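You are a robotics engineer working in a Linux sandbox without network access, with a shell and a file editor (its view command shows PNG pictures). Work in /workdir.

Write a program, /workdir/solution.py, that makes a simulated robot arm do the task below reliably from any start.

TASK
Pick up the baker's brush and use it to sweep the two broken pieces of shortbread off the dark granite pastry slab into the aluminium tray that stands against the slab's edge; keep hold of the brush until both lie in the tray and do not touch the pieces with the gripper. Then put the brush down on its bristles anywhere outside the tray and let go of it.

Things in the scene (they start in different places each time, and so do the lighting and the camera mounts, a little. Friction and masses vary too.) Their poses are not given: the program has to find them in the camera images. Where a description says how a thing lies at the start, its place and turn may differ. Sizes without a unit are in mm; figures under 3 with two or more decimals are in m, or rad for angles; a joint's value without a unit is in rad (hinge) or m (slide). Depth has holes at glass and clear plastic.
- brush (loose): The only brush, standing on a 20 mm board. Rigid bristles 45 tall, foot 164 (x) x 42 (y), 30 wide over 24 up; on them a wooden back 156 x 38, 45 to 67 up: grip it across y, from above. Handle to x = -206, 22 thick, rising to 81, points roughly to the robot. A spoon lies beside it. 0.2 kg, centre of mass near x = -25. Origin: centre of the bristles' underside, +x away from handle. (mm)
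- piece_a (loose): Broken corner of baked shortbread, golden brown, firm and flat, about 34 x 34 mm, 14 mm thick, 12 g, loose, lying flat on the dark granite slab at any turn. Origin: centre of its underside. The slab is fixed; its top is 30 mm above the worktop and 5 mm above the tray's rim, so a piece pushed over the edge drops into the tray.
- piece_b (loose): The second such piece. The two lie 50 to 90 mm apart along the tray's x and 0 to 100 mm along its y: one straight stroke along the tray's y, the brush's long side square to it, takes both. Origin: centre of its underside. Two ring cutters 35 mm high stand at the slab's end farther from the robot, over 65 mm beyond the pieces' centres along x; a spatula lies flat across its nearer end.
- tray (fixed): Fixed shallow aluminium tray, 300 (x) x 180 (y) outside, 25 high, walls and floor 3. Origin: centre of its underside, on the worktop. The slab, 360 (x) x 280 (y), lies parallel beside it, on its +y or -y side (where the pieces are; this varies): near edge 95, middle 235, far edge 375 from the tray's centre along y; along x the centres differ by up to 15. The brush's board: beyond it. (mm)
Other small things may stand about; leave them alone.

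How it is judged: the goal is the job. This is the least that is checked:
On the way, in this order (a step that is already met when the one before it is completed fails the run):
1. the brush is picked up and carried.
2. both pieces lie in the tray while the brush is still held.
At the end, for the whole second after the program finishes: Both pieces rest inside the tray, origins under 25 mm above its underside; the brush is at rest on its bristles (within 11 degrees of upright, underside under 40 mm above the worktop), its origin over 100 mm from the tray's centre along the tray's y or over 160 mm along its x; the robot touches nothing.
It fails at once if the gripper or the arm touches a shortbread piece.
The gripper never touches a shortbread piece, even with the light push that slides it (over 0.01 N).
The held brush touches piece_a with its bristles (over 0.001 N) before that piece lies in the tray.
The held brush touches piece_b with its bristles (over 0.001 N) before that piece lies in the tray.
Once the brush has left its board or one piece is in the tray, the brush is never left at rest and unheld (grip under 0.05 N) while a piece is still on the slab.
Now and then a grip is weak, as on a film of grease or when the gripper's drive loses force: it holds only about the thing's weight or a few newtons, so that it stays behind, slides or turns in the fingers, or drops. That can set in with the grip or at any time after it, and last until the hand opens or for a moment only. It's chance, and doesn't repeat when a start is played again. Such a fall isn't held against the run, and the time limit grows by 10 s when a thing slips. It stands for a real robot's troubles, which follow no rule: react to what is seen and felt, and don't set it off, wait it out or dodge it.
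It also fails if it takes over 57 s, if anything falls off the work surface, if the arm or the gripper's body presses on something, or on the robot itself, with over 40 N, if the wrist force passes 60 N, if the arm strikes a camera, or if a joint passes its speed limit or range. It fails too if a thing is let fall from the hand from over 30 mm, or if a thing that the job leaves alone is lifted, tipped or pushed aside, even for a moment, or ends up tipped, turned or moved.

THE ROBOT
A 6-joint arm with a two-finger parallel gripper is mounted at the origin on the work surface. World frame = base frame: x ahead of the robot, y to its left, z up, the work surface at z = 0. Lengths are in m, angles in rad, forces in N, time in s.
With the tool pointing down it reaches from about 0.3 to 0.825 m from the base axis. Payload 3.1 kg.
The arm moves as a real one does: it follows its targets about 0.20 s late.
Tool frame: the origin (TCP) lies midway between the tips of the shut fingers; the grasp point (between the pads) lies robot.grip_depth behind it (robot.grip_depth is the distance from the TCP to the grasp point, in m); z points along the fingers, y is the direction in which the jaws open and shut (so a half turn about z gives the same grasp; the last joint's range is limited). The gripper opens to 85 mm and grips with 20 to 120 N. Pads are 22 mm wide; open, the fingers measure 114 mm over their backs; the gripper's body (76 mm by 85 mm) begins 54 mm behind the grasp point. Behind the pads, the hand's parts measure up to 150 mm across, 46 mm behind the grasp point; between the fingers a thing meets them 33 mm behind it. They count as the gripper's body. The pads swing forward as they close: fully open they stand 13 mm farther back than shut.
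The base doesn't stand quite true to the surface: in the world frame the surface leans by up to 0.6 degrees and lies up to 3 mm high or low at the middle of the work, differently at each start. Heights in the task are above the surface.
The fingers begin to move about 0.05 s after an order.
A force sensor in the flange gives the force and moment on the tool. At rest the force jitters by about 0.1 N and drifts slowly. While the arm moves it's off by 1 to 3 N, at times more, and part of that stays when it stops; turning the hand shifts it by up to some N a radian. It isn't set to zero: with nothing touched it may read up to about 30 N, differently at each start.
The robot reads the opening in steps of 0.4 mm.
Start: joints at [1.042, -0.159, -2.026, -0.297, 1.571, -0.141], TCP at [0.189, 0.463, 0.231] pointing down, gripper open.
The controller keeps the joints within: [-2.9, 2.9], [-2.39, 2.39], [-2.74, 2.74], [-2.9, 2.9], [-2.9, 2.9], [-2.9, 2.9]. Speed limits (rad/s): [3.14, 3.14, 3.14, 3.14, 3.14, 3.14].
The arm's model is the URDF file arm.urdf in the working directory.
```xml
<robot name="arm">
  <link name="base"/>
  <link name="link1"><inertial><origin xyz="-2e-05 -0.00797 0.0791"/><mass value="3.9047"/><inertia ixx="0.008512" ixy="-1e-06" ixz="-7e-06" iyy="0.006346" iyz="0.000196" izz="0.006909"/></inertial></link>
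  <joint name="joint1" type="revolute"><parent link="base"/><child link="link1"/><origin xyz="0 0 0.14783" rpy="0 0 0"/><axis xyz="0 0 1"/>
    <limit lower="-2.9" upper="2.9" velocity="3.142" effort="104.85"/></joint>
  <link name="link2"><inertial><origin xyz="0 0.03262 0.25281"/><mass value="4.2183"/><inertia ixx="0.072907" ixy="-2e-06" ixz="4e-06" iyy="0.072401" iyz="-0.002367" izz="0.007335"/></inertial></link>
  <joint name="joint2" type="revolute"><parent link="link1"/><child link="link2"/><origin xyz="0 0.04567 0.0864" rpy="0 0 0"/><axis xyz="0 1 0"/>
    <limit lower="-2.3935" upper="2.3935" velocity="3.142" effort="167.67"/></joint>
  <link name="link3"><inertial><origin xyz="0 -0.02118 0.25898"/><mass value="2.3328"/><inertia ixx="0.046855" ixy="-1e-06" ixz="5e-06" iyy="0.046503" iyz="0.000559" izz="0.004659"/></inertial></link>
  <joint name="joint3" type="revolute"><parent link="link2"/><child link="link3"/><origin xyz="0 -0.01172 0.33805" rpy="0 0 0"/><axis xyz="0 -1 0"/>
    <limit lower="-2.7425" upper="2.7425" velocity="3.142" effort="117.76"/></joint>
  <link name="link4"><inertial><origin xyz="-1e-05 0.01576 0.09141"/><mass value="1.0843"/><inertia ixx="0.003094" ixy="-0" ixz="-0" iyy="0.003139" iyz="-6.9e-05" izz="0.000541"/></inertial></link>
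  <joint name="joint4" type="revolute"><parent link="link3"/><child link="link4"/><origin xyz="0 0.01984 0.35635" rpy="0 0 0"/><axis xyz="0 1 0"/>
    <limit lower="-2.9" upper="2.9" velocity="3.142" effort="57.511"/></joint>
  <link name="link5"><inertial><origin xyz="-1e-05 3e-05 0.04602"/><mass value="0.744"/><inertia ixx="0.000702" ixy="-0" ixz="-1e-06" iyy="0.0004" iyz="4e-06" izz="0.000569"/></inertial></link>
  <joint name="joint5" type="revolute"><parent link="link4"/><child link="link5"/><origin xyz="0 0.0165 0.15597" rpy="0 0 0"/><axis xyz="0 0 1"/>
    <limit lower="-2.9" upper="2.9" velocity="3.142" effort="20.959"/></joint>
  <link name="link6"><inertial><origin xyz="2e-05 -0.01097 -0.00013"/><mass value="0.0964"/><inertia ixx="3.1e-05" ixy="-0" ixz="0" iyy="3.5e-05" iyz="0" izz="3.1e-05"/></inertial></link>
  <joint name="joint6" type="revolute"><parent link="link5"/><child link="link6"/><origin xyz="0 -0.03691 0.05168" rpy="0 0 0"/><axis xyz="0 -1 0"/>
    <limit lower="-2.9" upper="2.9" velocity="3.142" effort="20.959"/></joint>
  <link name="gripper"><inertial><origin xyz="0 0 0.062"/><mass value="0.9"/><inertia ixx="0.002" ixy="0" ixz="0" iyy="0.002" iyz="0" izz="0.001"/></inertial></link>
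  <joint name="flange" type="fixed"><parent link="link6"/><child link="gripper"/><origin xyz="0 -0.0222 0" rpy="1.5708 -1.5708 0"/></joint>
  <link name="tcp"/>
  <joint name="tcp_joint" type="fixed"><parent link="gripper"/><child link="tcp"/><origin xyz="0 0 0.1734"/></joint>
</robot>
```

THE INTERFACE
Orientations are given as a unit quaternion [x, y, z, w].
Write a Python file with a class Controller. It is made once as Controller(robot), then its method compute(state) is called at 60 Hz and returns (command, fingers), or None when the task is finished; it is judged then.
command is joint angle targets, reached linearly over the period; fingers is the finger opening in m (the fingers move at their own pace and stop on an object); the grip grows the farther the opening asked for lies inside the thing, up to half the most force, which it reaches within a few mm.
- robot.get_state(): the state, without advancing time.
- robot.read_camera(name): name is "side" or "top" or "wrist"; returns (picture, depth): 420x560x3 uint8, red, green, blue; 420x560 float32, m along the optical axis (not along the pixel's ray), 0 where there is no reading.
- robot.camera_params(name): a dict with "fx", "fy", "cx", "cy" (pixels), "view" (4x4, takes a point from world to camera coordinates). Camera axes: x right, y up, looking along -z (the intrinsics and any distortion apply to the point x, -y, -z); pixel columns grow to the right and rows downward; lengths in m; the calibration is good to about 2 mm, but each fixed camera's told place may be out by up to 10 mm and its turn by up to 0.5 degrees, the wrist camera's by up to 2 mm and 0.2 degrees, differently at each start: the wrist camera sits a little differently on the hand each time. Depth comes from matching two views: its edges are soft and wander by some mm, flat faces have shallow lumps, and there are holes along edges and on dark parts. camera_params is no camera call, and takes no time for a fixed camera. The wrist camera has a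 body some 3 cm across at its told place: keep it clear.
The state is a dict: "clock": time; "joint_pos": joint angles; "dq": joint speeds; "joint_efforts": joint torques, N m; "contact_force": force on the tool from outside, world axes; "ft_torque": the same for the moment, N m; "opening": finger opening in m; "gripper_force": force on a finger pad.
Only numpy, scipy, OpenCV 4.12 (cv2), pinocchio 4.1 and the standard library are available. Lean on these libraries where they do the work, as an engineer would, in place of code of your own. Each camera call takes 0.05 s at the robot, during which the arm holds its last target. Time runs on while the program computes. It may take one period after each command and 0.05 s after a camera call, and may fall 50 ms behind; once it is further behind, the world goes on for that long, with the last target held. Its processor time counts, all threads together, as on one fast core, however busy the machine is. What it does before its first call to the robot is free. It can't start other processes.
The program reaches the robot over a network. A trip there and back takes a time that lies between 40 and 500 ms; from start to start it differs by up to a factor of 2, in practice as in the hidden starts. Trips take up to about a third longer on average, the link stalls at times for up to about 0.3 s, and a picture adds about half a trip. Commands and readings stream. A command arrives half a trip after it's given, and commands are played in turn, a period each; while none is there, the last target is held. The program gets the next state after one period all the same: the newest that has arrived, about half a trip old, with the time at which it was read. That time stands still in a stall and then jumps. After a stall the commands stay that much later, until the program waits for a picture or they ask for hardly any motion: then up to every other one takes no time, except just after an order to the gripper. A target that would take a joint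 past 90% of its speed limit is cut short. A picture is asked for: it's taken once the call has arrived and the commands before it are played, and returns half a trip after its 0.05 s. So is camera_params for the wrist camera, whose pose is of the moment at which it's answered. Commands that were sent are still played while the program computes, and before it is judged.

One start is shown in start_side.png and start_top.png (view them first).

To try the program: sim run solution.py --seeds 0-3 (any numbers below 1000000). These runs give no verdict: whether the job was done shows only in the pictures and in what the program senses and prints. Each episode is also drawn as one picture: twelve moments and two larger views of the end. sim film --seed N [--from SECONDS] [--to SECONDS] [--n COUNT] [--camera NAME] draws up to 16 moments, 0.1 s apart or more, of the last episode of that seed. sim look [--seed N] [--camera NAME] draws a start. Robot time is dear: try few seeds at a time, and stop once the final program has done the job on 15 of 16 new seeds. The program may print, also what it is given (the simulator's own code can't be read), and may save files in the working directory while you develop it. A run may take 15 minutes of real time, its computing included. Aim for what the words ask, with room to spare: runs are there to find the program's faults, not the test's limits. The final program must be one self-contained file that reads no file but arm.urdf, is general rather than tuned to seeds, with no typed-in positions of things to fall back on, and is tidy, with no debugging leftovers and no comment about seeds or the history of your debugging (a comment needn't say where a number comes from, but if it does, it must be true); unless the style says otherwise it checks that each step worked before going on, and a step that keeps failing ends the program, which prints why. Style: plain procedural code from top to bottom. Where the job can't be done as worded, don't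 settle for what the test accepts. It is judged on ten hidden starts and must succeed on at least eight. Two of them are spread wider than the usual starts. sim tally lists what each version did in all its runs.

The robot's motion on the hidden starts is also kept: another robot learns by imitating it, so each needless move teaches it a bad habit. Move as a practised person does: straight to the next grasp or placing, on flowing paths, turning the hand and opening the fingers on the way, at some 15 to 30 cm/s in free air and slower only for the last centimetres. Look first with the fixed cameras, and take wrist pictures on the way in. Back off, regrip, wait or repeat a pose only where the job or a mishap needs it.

View /workdir/start_side.png

View /workdir/start_top.png

```bash
cd /workdir; ls -la; sim --help; sim run --help; sim look --help; sim film --help; nproc; python3 -c "import numpy, scipy, cv2, pinocchio; print(numpy.__version__, scipy.__version__)"; python3 -c "import matplotlib"
```

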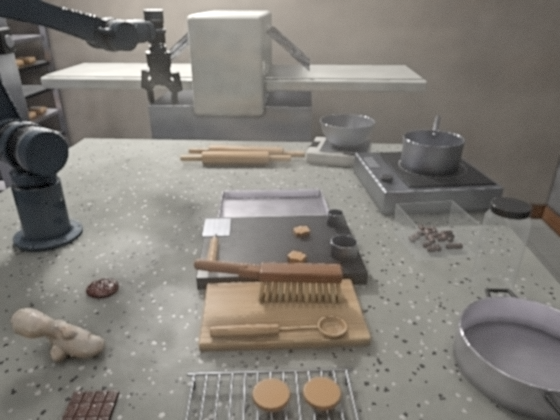

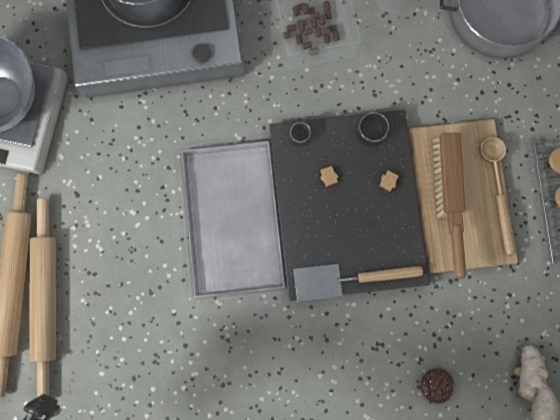

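```text
total 632
drwxr-xr-x  3 agent agent   4096 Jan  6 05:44 .
drwxr-xr-x 23 root  root    4096 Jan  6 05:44 ..
-rw-r--r--  1 agent agent   3044 Jan  1  1970 arm.urdf
drwxr-xr-x  2 agent agent   4096 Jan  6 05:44 pics
-rw-r--r--  1 agent agent 299585 Jan  1  1970 start_side.png
-rw-r--r--  1 agent agent 324847 Jan  1  1970 start_top.png
usage: sim [-h] {run,look,film,tally} ...

positional arguments:
  {run,look,film,tally}

options:
  -h, --help            show this help message and exit
usage: sim run [-h] [--seeds SEEDS] [--film] program

positional arguments:
  program

options:
  -h, --help     show this help message and exit
  --seeds SEEDS
  --film
usage: sim look [-h] [--seed SEED] [--camera CAMERA]

options:
  -h, --help       show this help message and exit
  --seed SEED
  --camera CAMERA
usage: sim film [-h] [--seed SEED] [--from START] [--to STOP] [--n N]
                [--camera CAMERA]

options:
  -h, --help       show this help message and exit
  --seed SEED
  --from START
  --to STOP
  --n N
  --camera CAMERA
4
2.3.5 1.16.1
Traceback (most recent call last):
  File "<string>", line 1, in <module>
    import matplotlib
ModuleNotFoundError: No module named 'matplotlib'
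```

```bash
cd /workdir; for s in 1 2 3 4 5 6; do sim look --seed $s --camera top; done; sim look --seed 1 --camera wrist; sim look --seed 1; ls pics; sim tally
```

```text
picture: /workdir/pics/look_1.png
picture: /workdir/pics/look_2.png
picture: /workdir/pics/look_3.png
picture: /workdir/pics/look_4.png
picture: /workdir/pics/look_5.png
picture: /workdir/pics/look_6.png
picture: /workdir/pics/look_7.png
picture: /workdir/pics/look_8.png
look_1.png
look_2.png
look_3.png
look_4.png
look_5.png
look_6.png
look_7.png
look_8.png
no runs yet
```

```bash
cd /workdir; python3 -c "
import cv2,numpy as np
I=[cv2.imread(f'pics/look_{i}.png') for i in range(1,9)]
print([i.shape for i in I])
I=[cv2.resize(i,(560,420)) for i in I]
cv2.imwrite('m.png',np.vstack([np.hstack(I[:3]),np.hstack(I[3:6]),np.hstack(I[6:]+[I[0]*0])]))"
```

View /workdir/m.png

```text
[(420, 560, 3), (420, 560, 3), (420, 560, 3), (420, 560, 3), (420, 560, 3), (420, 560, 3), (420, 560, 3), (420, 560, 3)]
```

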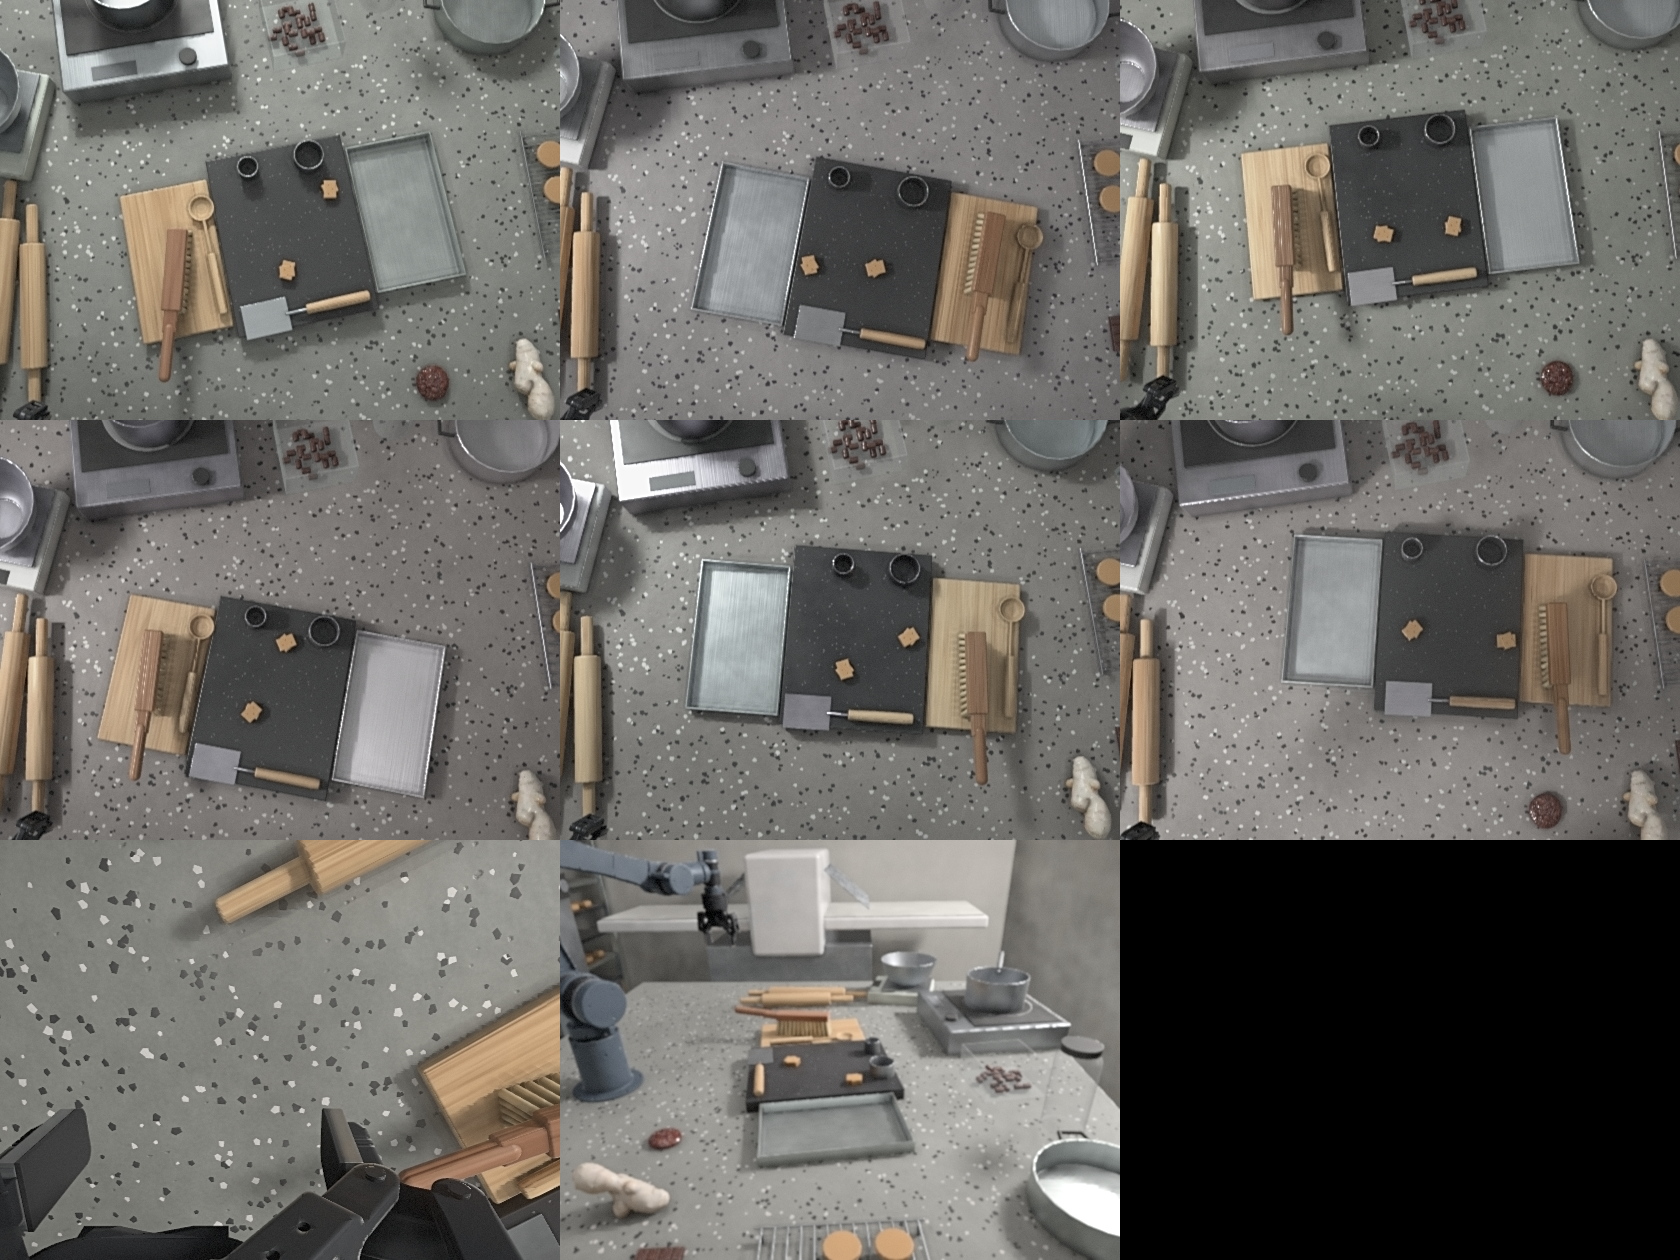

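```bash
cd /workdir; for s in $(seq 7 36); do sim look --seed $s --camera top >/dev/null; done; python3 -c "
import cv2,numpy as np
I=[cv2.imread(f'pics/look_{i}.png')[80:400,90:510] for i in range(9,39)]
for k,i in enumerate(I): cv2.putText(i,str(k+7),(5,20),0,.7,(0,0,255),2)
cv2.imwrite('m.png',np.vstack([np.hstack(I[4*r:4*r+4]) for r in range(4)]))
I+=[I[0]*0]*2
cv2.imwrite('m2.png',np.vstack([np.hstack(I[4*r:4*r+4]) for r in range(4,8)]))"
```

View /workdir/m.png

View /workdir/m2.png

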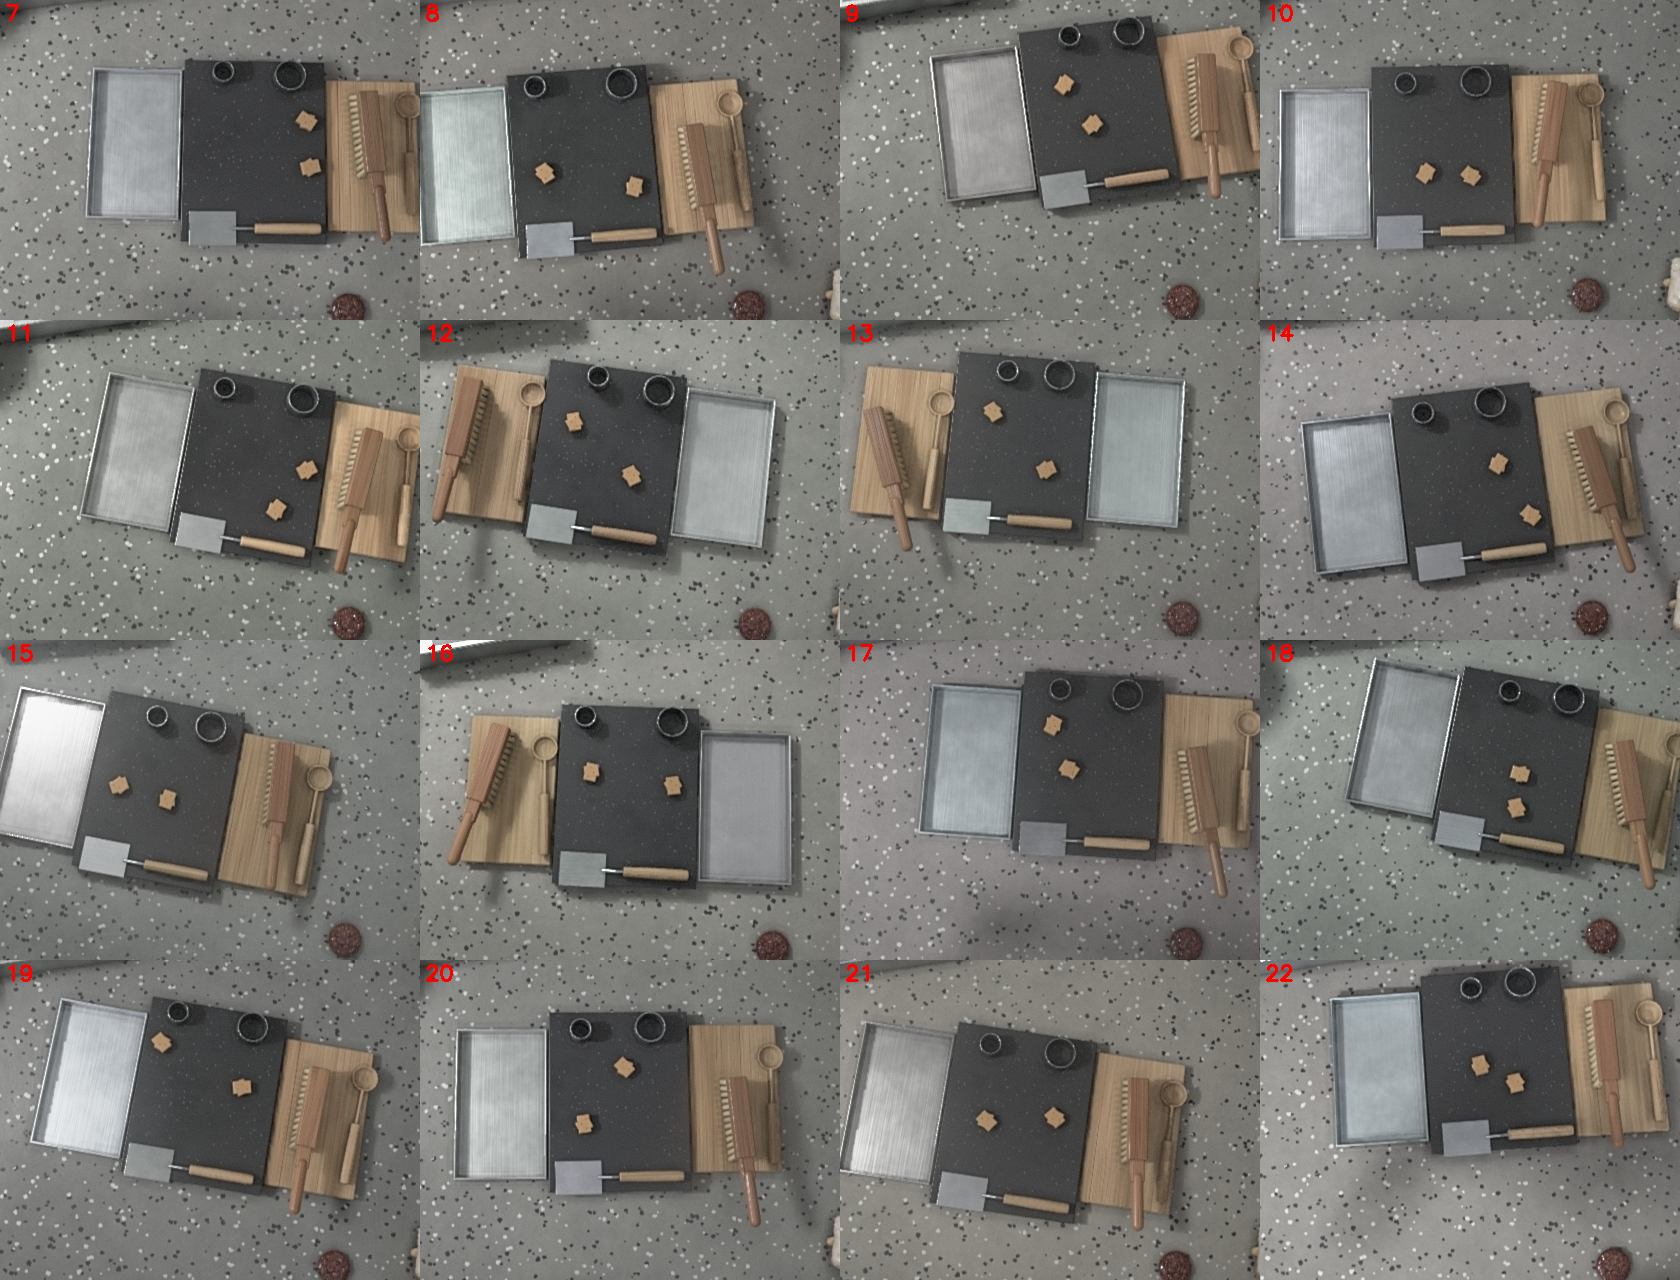

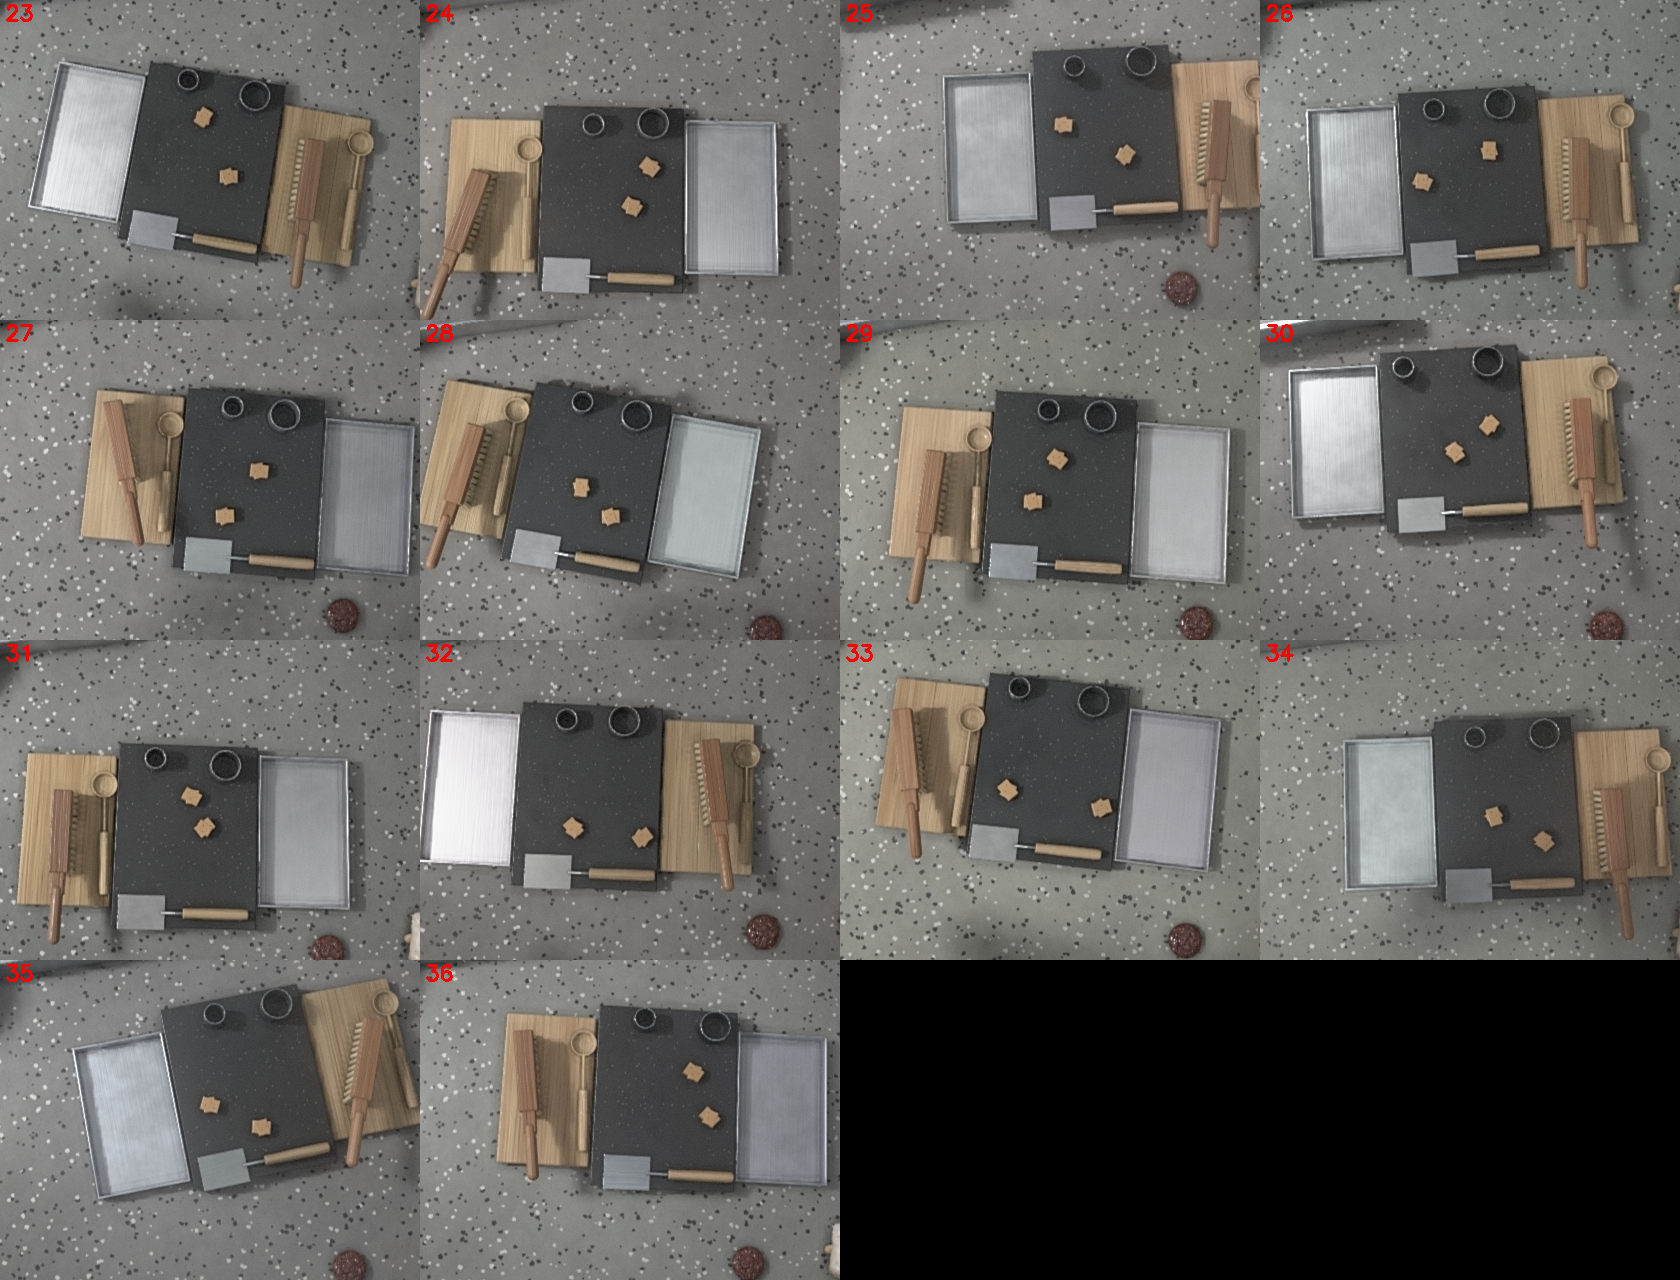

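```bash
cd /workdir; mkdir -p data; cat > probe.py <<'E'
import numpy as np, pickle, time, os
class Controller:
    def __init__(s, robot):
        s.r=robot; d={}
        print([a for a in dir(robot) if not a.startswith('_')], robot.grip_depth)
        print(robot.get_state())
        for n in ('top','side','wrist','top'):
            k=n if n not in d else n+'2'
            d[k]=(*robot.read_camera(n), robot.camera_params(n))
            print(n, robot.get_state()['clock'])
        d['state']=robot.get_state()
        print({k:d[k][2] for k in ('top','side','wrist')})
        pickle.dump(d,open(f'/workdir/data/p{len(os.listdir("/workdir/data"))}.pkl','wb'))
    def compute(s,state): return None
E
sim run probe.py --seeds 4; ls data
```

```text
seed 4: ran (1.84 s)
  peaks (forces smoothed over 0.04 s; joint_speed as a share of its limit): {'wrist_N': 0.02, 'joint_speed': 0.0}
  printed:
    ['Unreachable', 'camera_params', 'get_state', 'grip_depth', 'read_camera'] 0.0187
    {'clock': 0.0, 'joint_pos': array([ 1.04390421, -0.15852111, -2.02644532, -0.28923408,  1.57383505,
           -0.14100049]), 'dq': array([-1.21378768e-03,  2.75900562e-04, -1.36906565e-05, -1.97281978e-03,
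           -1.92827420e-03,  7.97989742e-04]), 'joint_efforts': array([-8.61943126e-02, -2.35669596e+01,  2.76261854e+01, -4.59656645e+00,
           -7.90140080e-03, -2.33625964e-03]), 'contact_force': array([-6.05183542, -0.58793376, -1.78358712]), 'ft_torque': array([ 0.00354444,  0.18643985, -0.06047276]), 'gripper_force': 0.0, 'opening': 0.085344}
    top 0.1
    side 0.2333
    wrist 0.3917
    top 0.525
    {'top': {'fx': 593.1723705165888, 'fy': 593.1723705165888, 'cx': 277.4223097299496, 'cy': 211.99782038119025, 'view': array([[ 0.0091541 , -0.99987706, -0.01273042,  0.08644416],
           [ 0.98798173,  0.00707927,  0.15440851, -0.56954288],
           [-0.15429941, -0.01399089,  0.98792507, -1.12892631],
           [ 0.        ,  0.        ,  0.        ,  1.        ]])}, 'side': {'fx': 447.05627659841616, 'fy': 447.05627659841616, 'cx': 275.35231223376945, 'cy': 211.8116776122364, 'view': array([[ 0.99395803,  0.10958116, -0.00627732, -0.54528181],
           [-0.04286393,  0.44017602,  0.89688782, -0.0626259 ],
           [ 0.10104513, -0.89119978,  0.44221357, -1.18263011],
           [ 0.        ,  0.        ,  0.        ,  1.        ]])}, 'wrist': {'fx': 390.00788261000423, 'fy': 390.00788261000423, 'cx': 272.27325444586035, 'cy': 202.55204242503464, 'view': array([[ 0.92660924, -0.37599981, -0.00441118, -0.02230538],
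           [ 0.35961167,  0.88952869, -0.28181228, -0.44267895],
           [ 0.10988523,  0.25954355,  0.95945942, -0.51810051],
           [ 0.        ,  0.        ,  0.        ,  1.        ]])}}
1 run
p0.pkl
```

```bash
cd /workdir; sed -i '/print/d' probe.py; sed -i "s/,'top'):/):/" probe.py; for s in 1 7 19 32 24 15 27; do sim run probe.py --seeds $s | head -1; done
cat > v.py <<'E'
import pickle,numpy as np,cv2
def cloud(dep,p):
    v,u=np.mgrid[:dep.shape[0],:dep.shape[1]]
    c=np.stack([(u-p['cx'])/p['fx']*dep,-(v-p['cy'])/p['fy']*dep,-dep],-1)
    T=np.linalg.inv(p['view']); return c@T[:3,:3].T+T[:3,3]
def hc(z,ok,lo=-.01,hi=.11):
    c=cv2.applyColorMap(np.clip((z-lo)/(hi-lo)*255,0,255).astype(np.uint8),cv2.COLORMAP_TURBO); c[~ok]=0; return c
if __name__=='__main__':
  rows=[]
  for i in (0,1,4):
    d=pickle.load(open(f'data/p{i}.pkl','rb')); r=[]
    for n in('top','side','wrist'):
        rgb,dep,p=d[n]; P=cloud(dep,p); r.append(hc(P[...,2],dep>0))
    rows.append(np.hstack(r))
  cv2.imwrite('m.png',np.vstack(rows))
  import pinocchio as pin
  m=pin.buildModelFromUrdf('arm.urdf');D=m.createData()
  np.set_printoptions(precision=4,suppress=True)
  for i in range(3):
    d=pickle.load(open(f'data/p{i}.pkl','rb'))
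    pin.framesForwardKinematics(m,D,d['state']['joint_pos']);T=D.oMf[m.getFrameId('tcp')].homogeneous
    print(T);print(np.linalg.inv(T)@np.linalg.inv(d['wrist'][2]['view']));print(np.linalg.inv(d['top'][2]['view'])[:3,3],np.linalg.inv(d['side'][2]['view'])[:3,3])
E
python3 v.py
```

View /workdir/m.png

```text
seed 1: ran (1.74 s)
seed 7: ran (1.71 s)
seed 19: ran (1.85 s)
seed 32: ran (1.7 s)
seed 24: ran (1.74 s)
seed 15: ran (1.77 s)
seed 27: ran (1.72 s)
[[ 0.3764  0.9264 -0.0064  0.1867]
 [ 0.9264 -0.3764 -0.005   0.4621]
 [-0.0071 -0.0041 -1.      0.2297]
 [ 0.      0.      0.      1.    ]]
[[ 0.0004  0.9614  0.275   0.0714]
 [ 1.     -0.0005  0.0002  0.0241]
 [ 0.0003  0.275  -0.9614 -0.1431]
 [ 0.      0.      0.      1.    ]]
[0.3877 0.0747 1.2043] [ 0.6588 -0.9666  0.5757]
[[ 0.376   0.9266 -0.0067  0.1864]
 [ 0.9266 -0.376  -0.0051  0.4621]
 [-0.0072 -0.0043 -1.      0.2297]
 [ 0.      0.      0.      1.    ]]
[[ 0.0004  0.9614  0.275   0.0714]
 [ 1.     -0.0005  0.0002  0.0241]
 [ 0.0003  0.275  -0.9614 -0.1431]
 [ 0.      0.      0.      1.    ]]
[0.3887 0.0869 1.2   ] [ 0.6446 -0.9388  0.5566]
[[ 0.379   0.9254 -0.0098  0.1868]
 [ 0.9253 -0.379  -0.0106  0.4596]
 [-0.0135 -0.0051 -0.9999  0.2261]
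 [ 0.      0.      0.      1.    ]]
[[ 0.0005  0.9614  0.275   0.0714]
 [ 1.     -0.0005  0.0002  0.0241]
 [ 0.0003  0.275  -0.9614 -0.1431]
 [ 0.      0.      0.      1.    ]]
[0.369  0.0651 1.1841] [ 0.6182 -0.9596  0.558 ]
```

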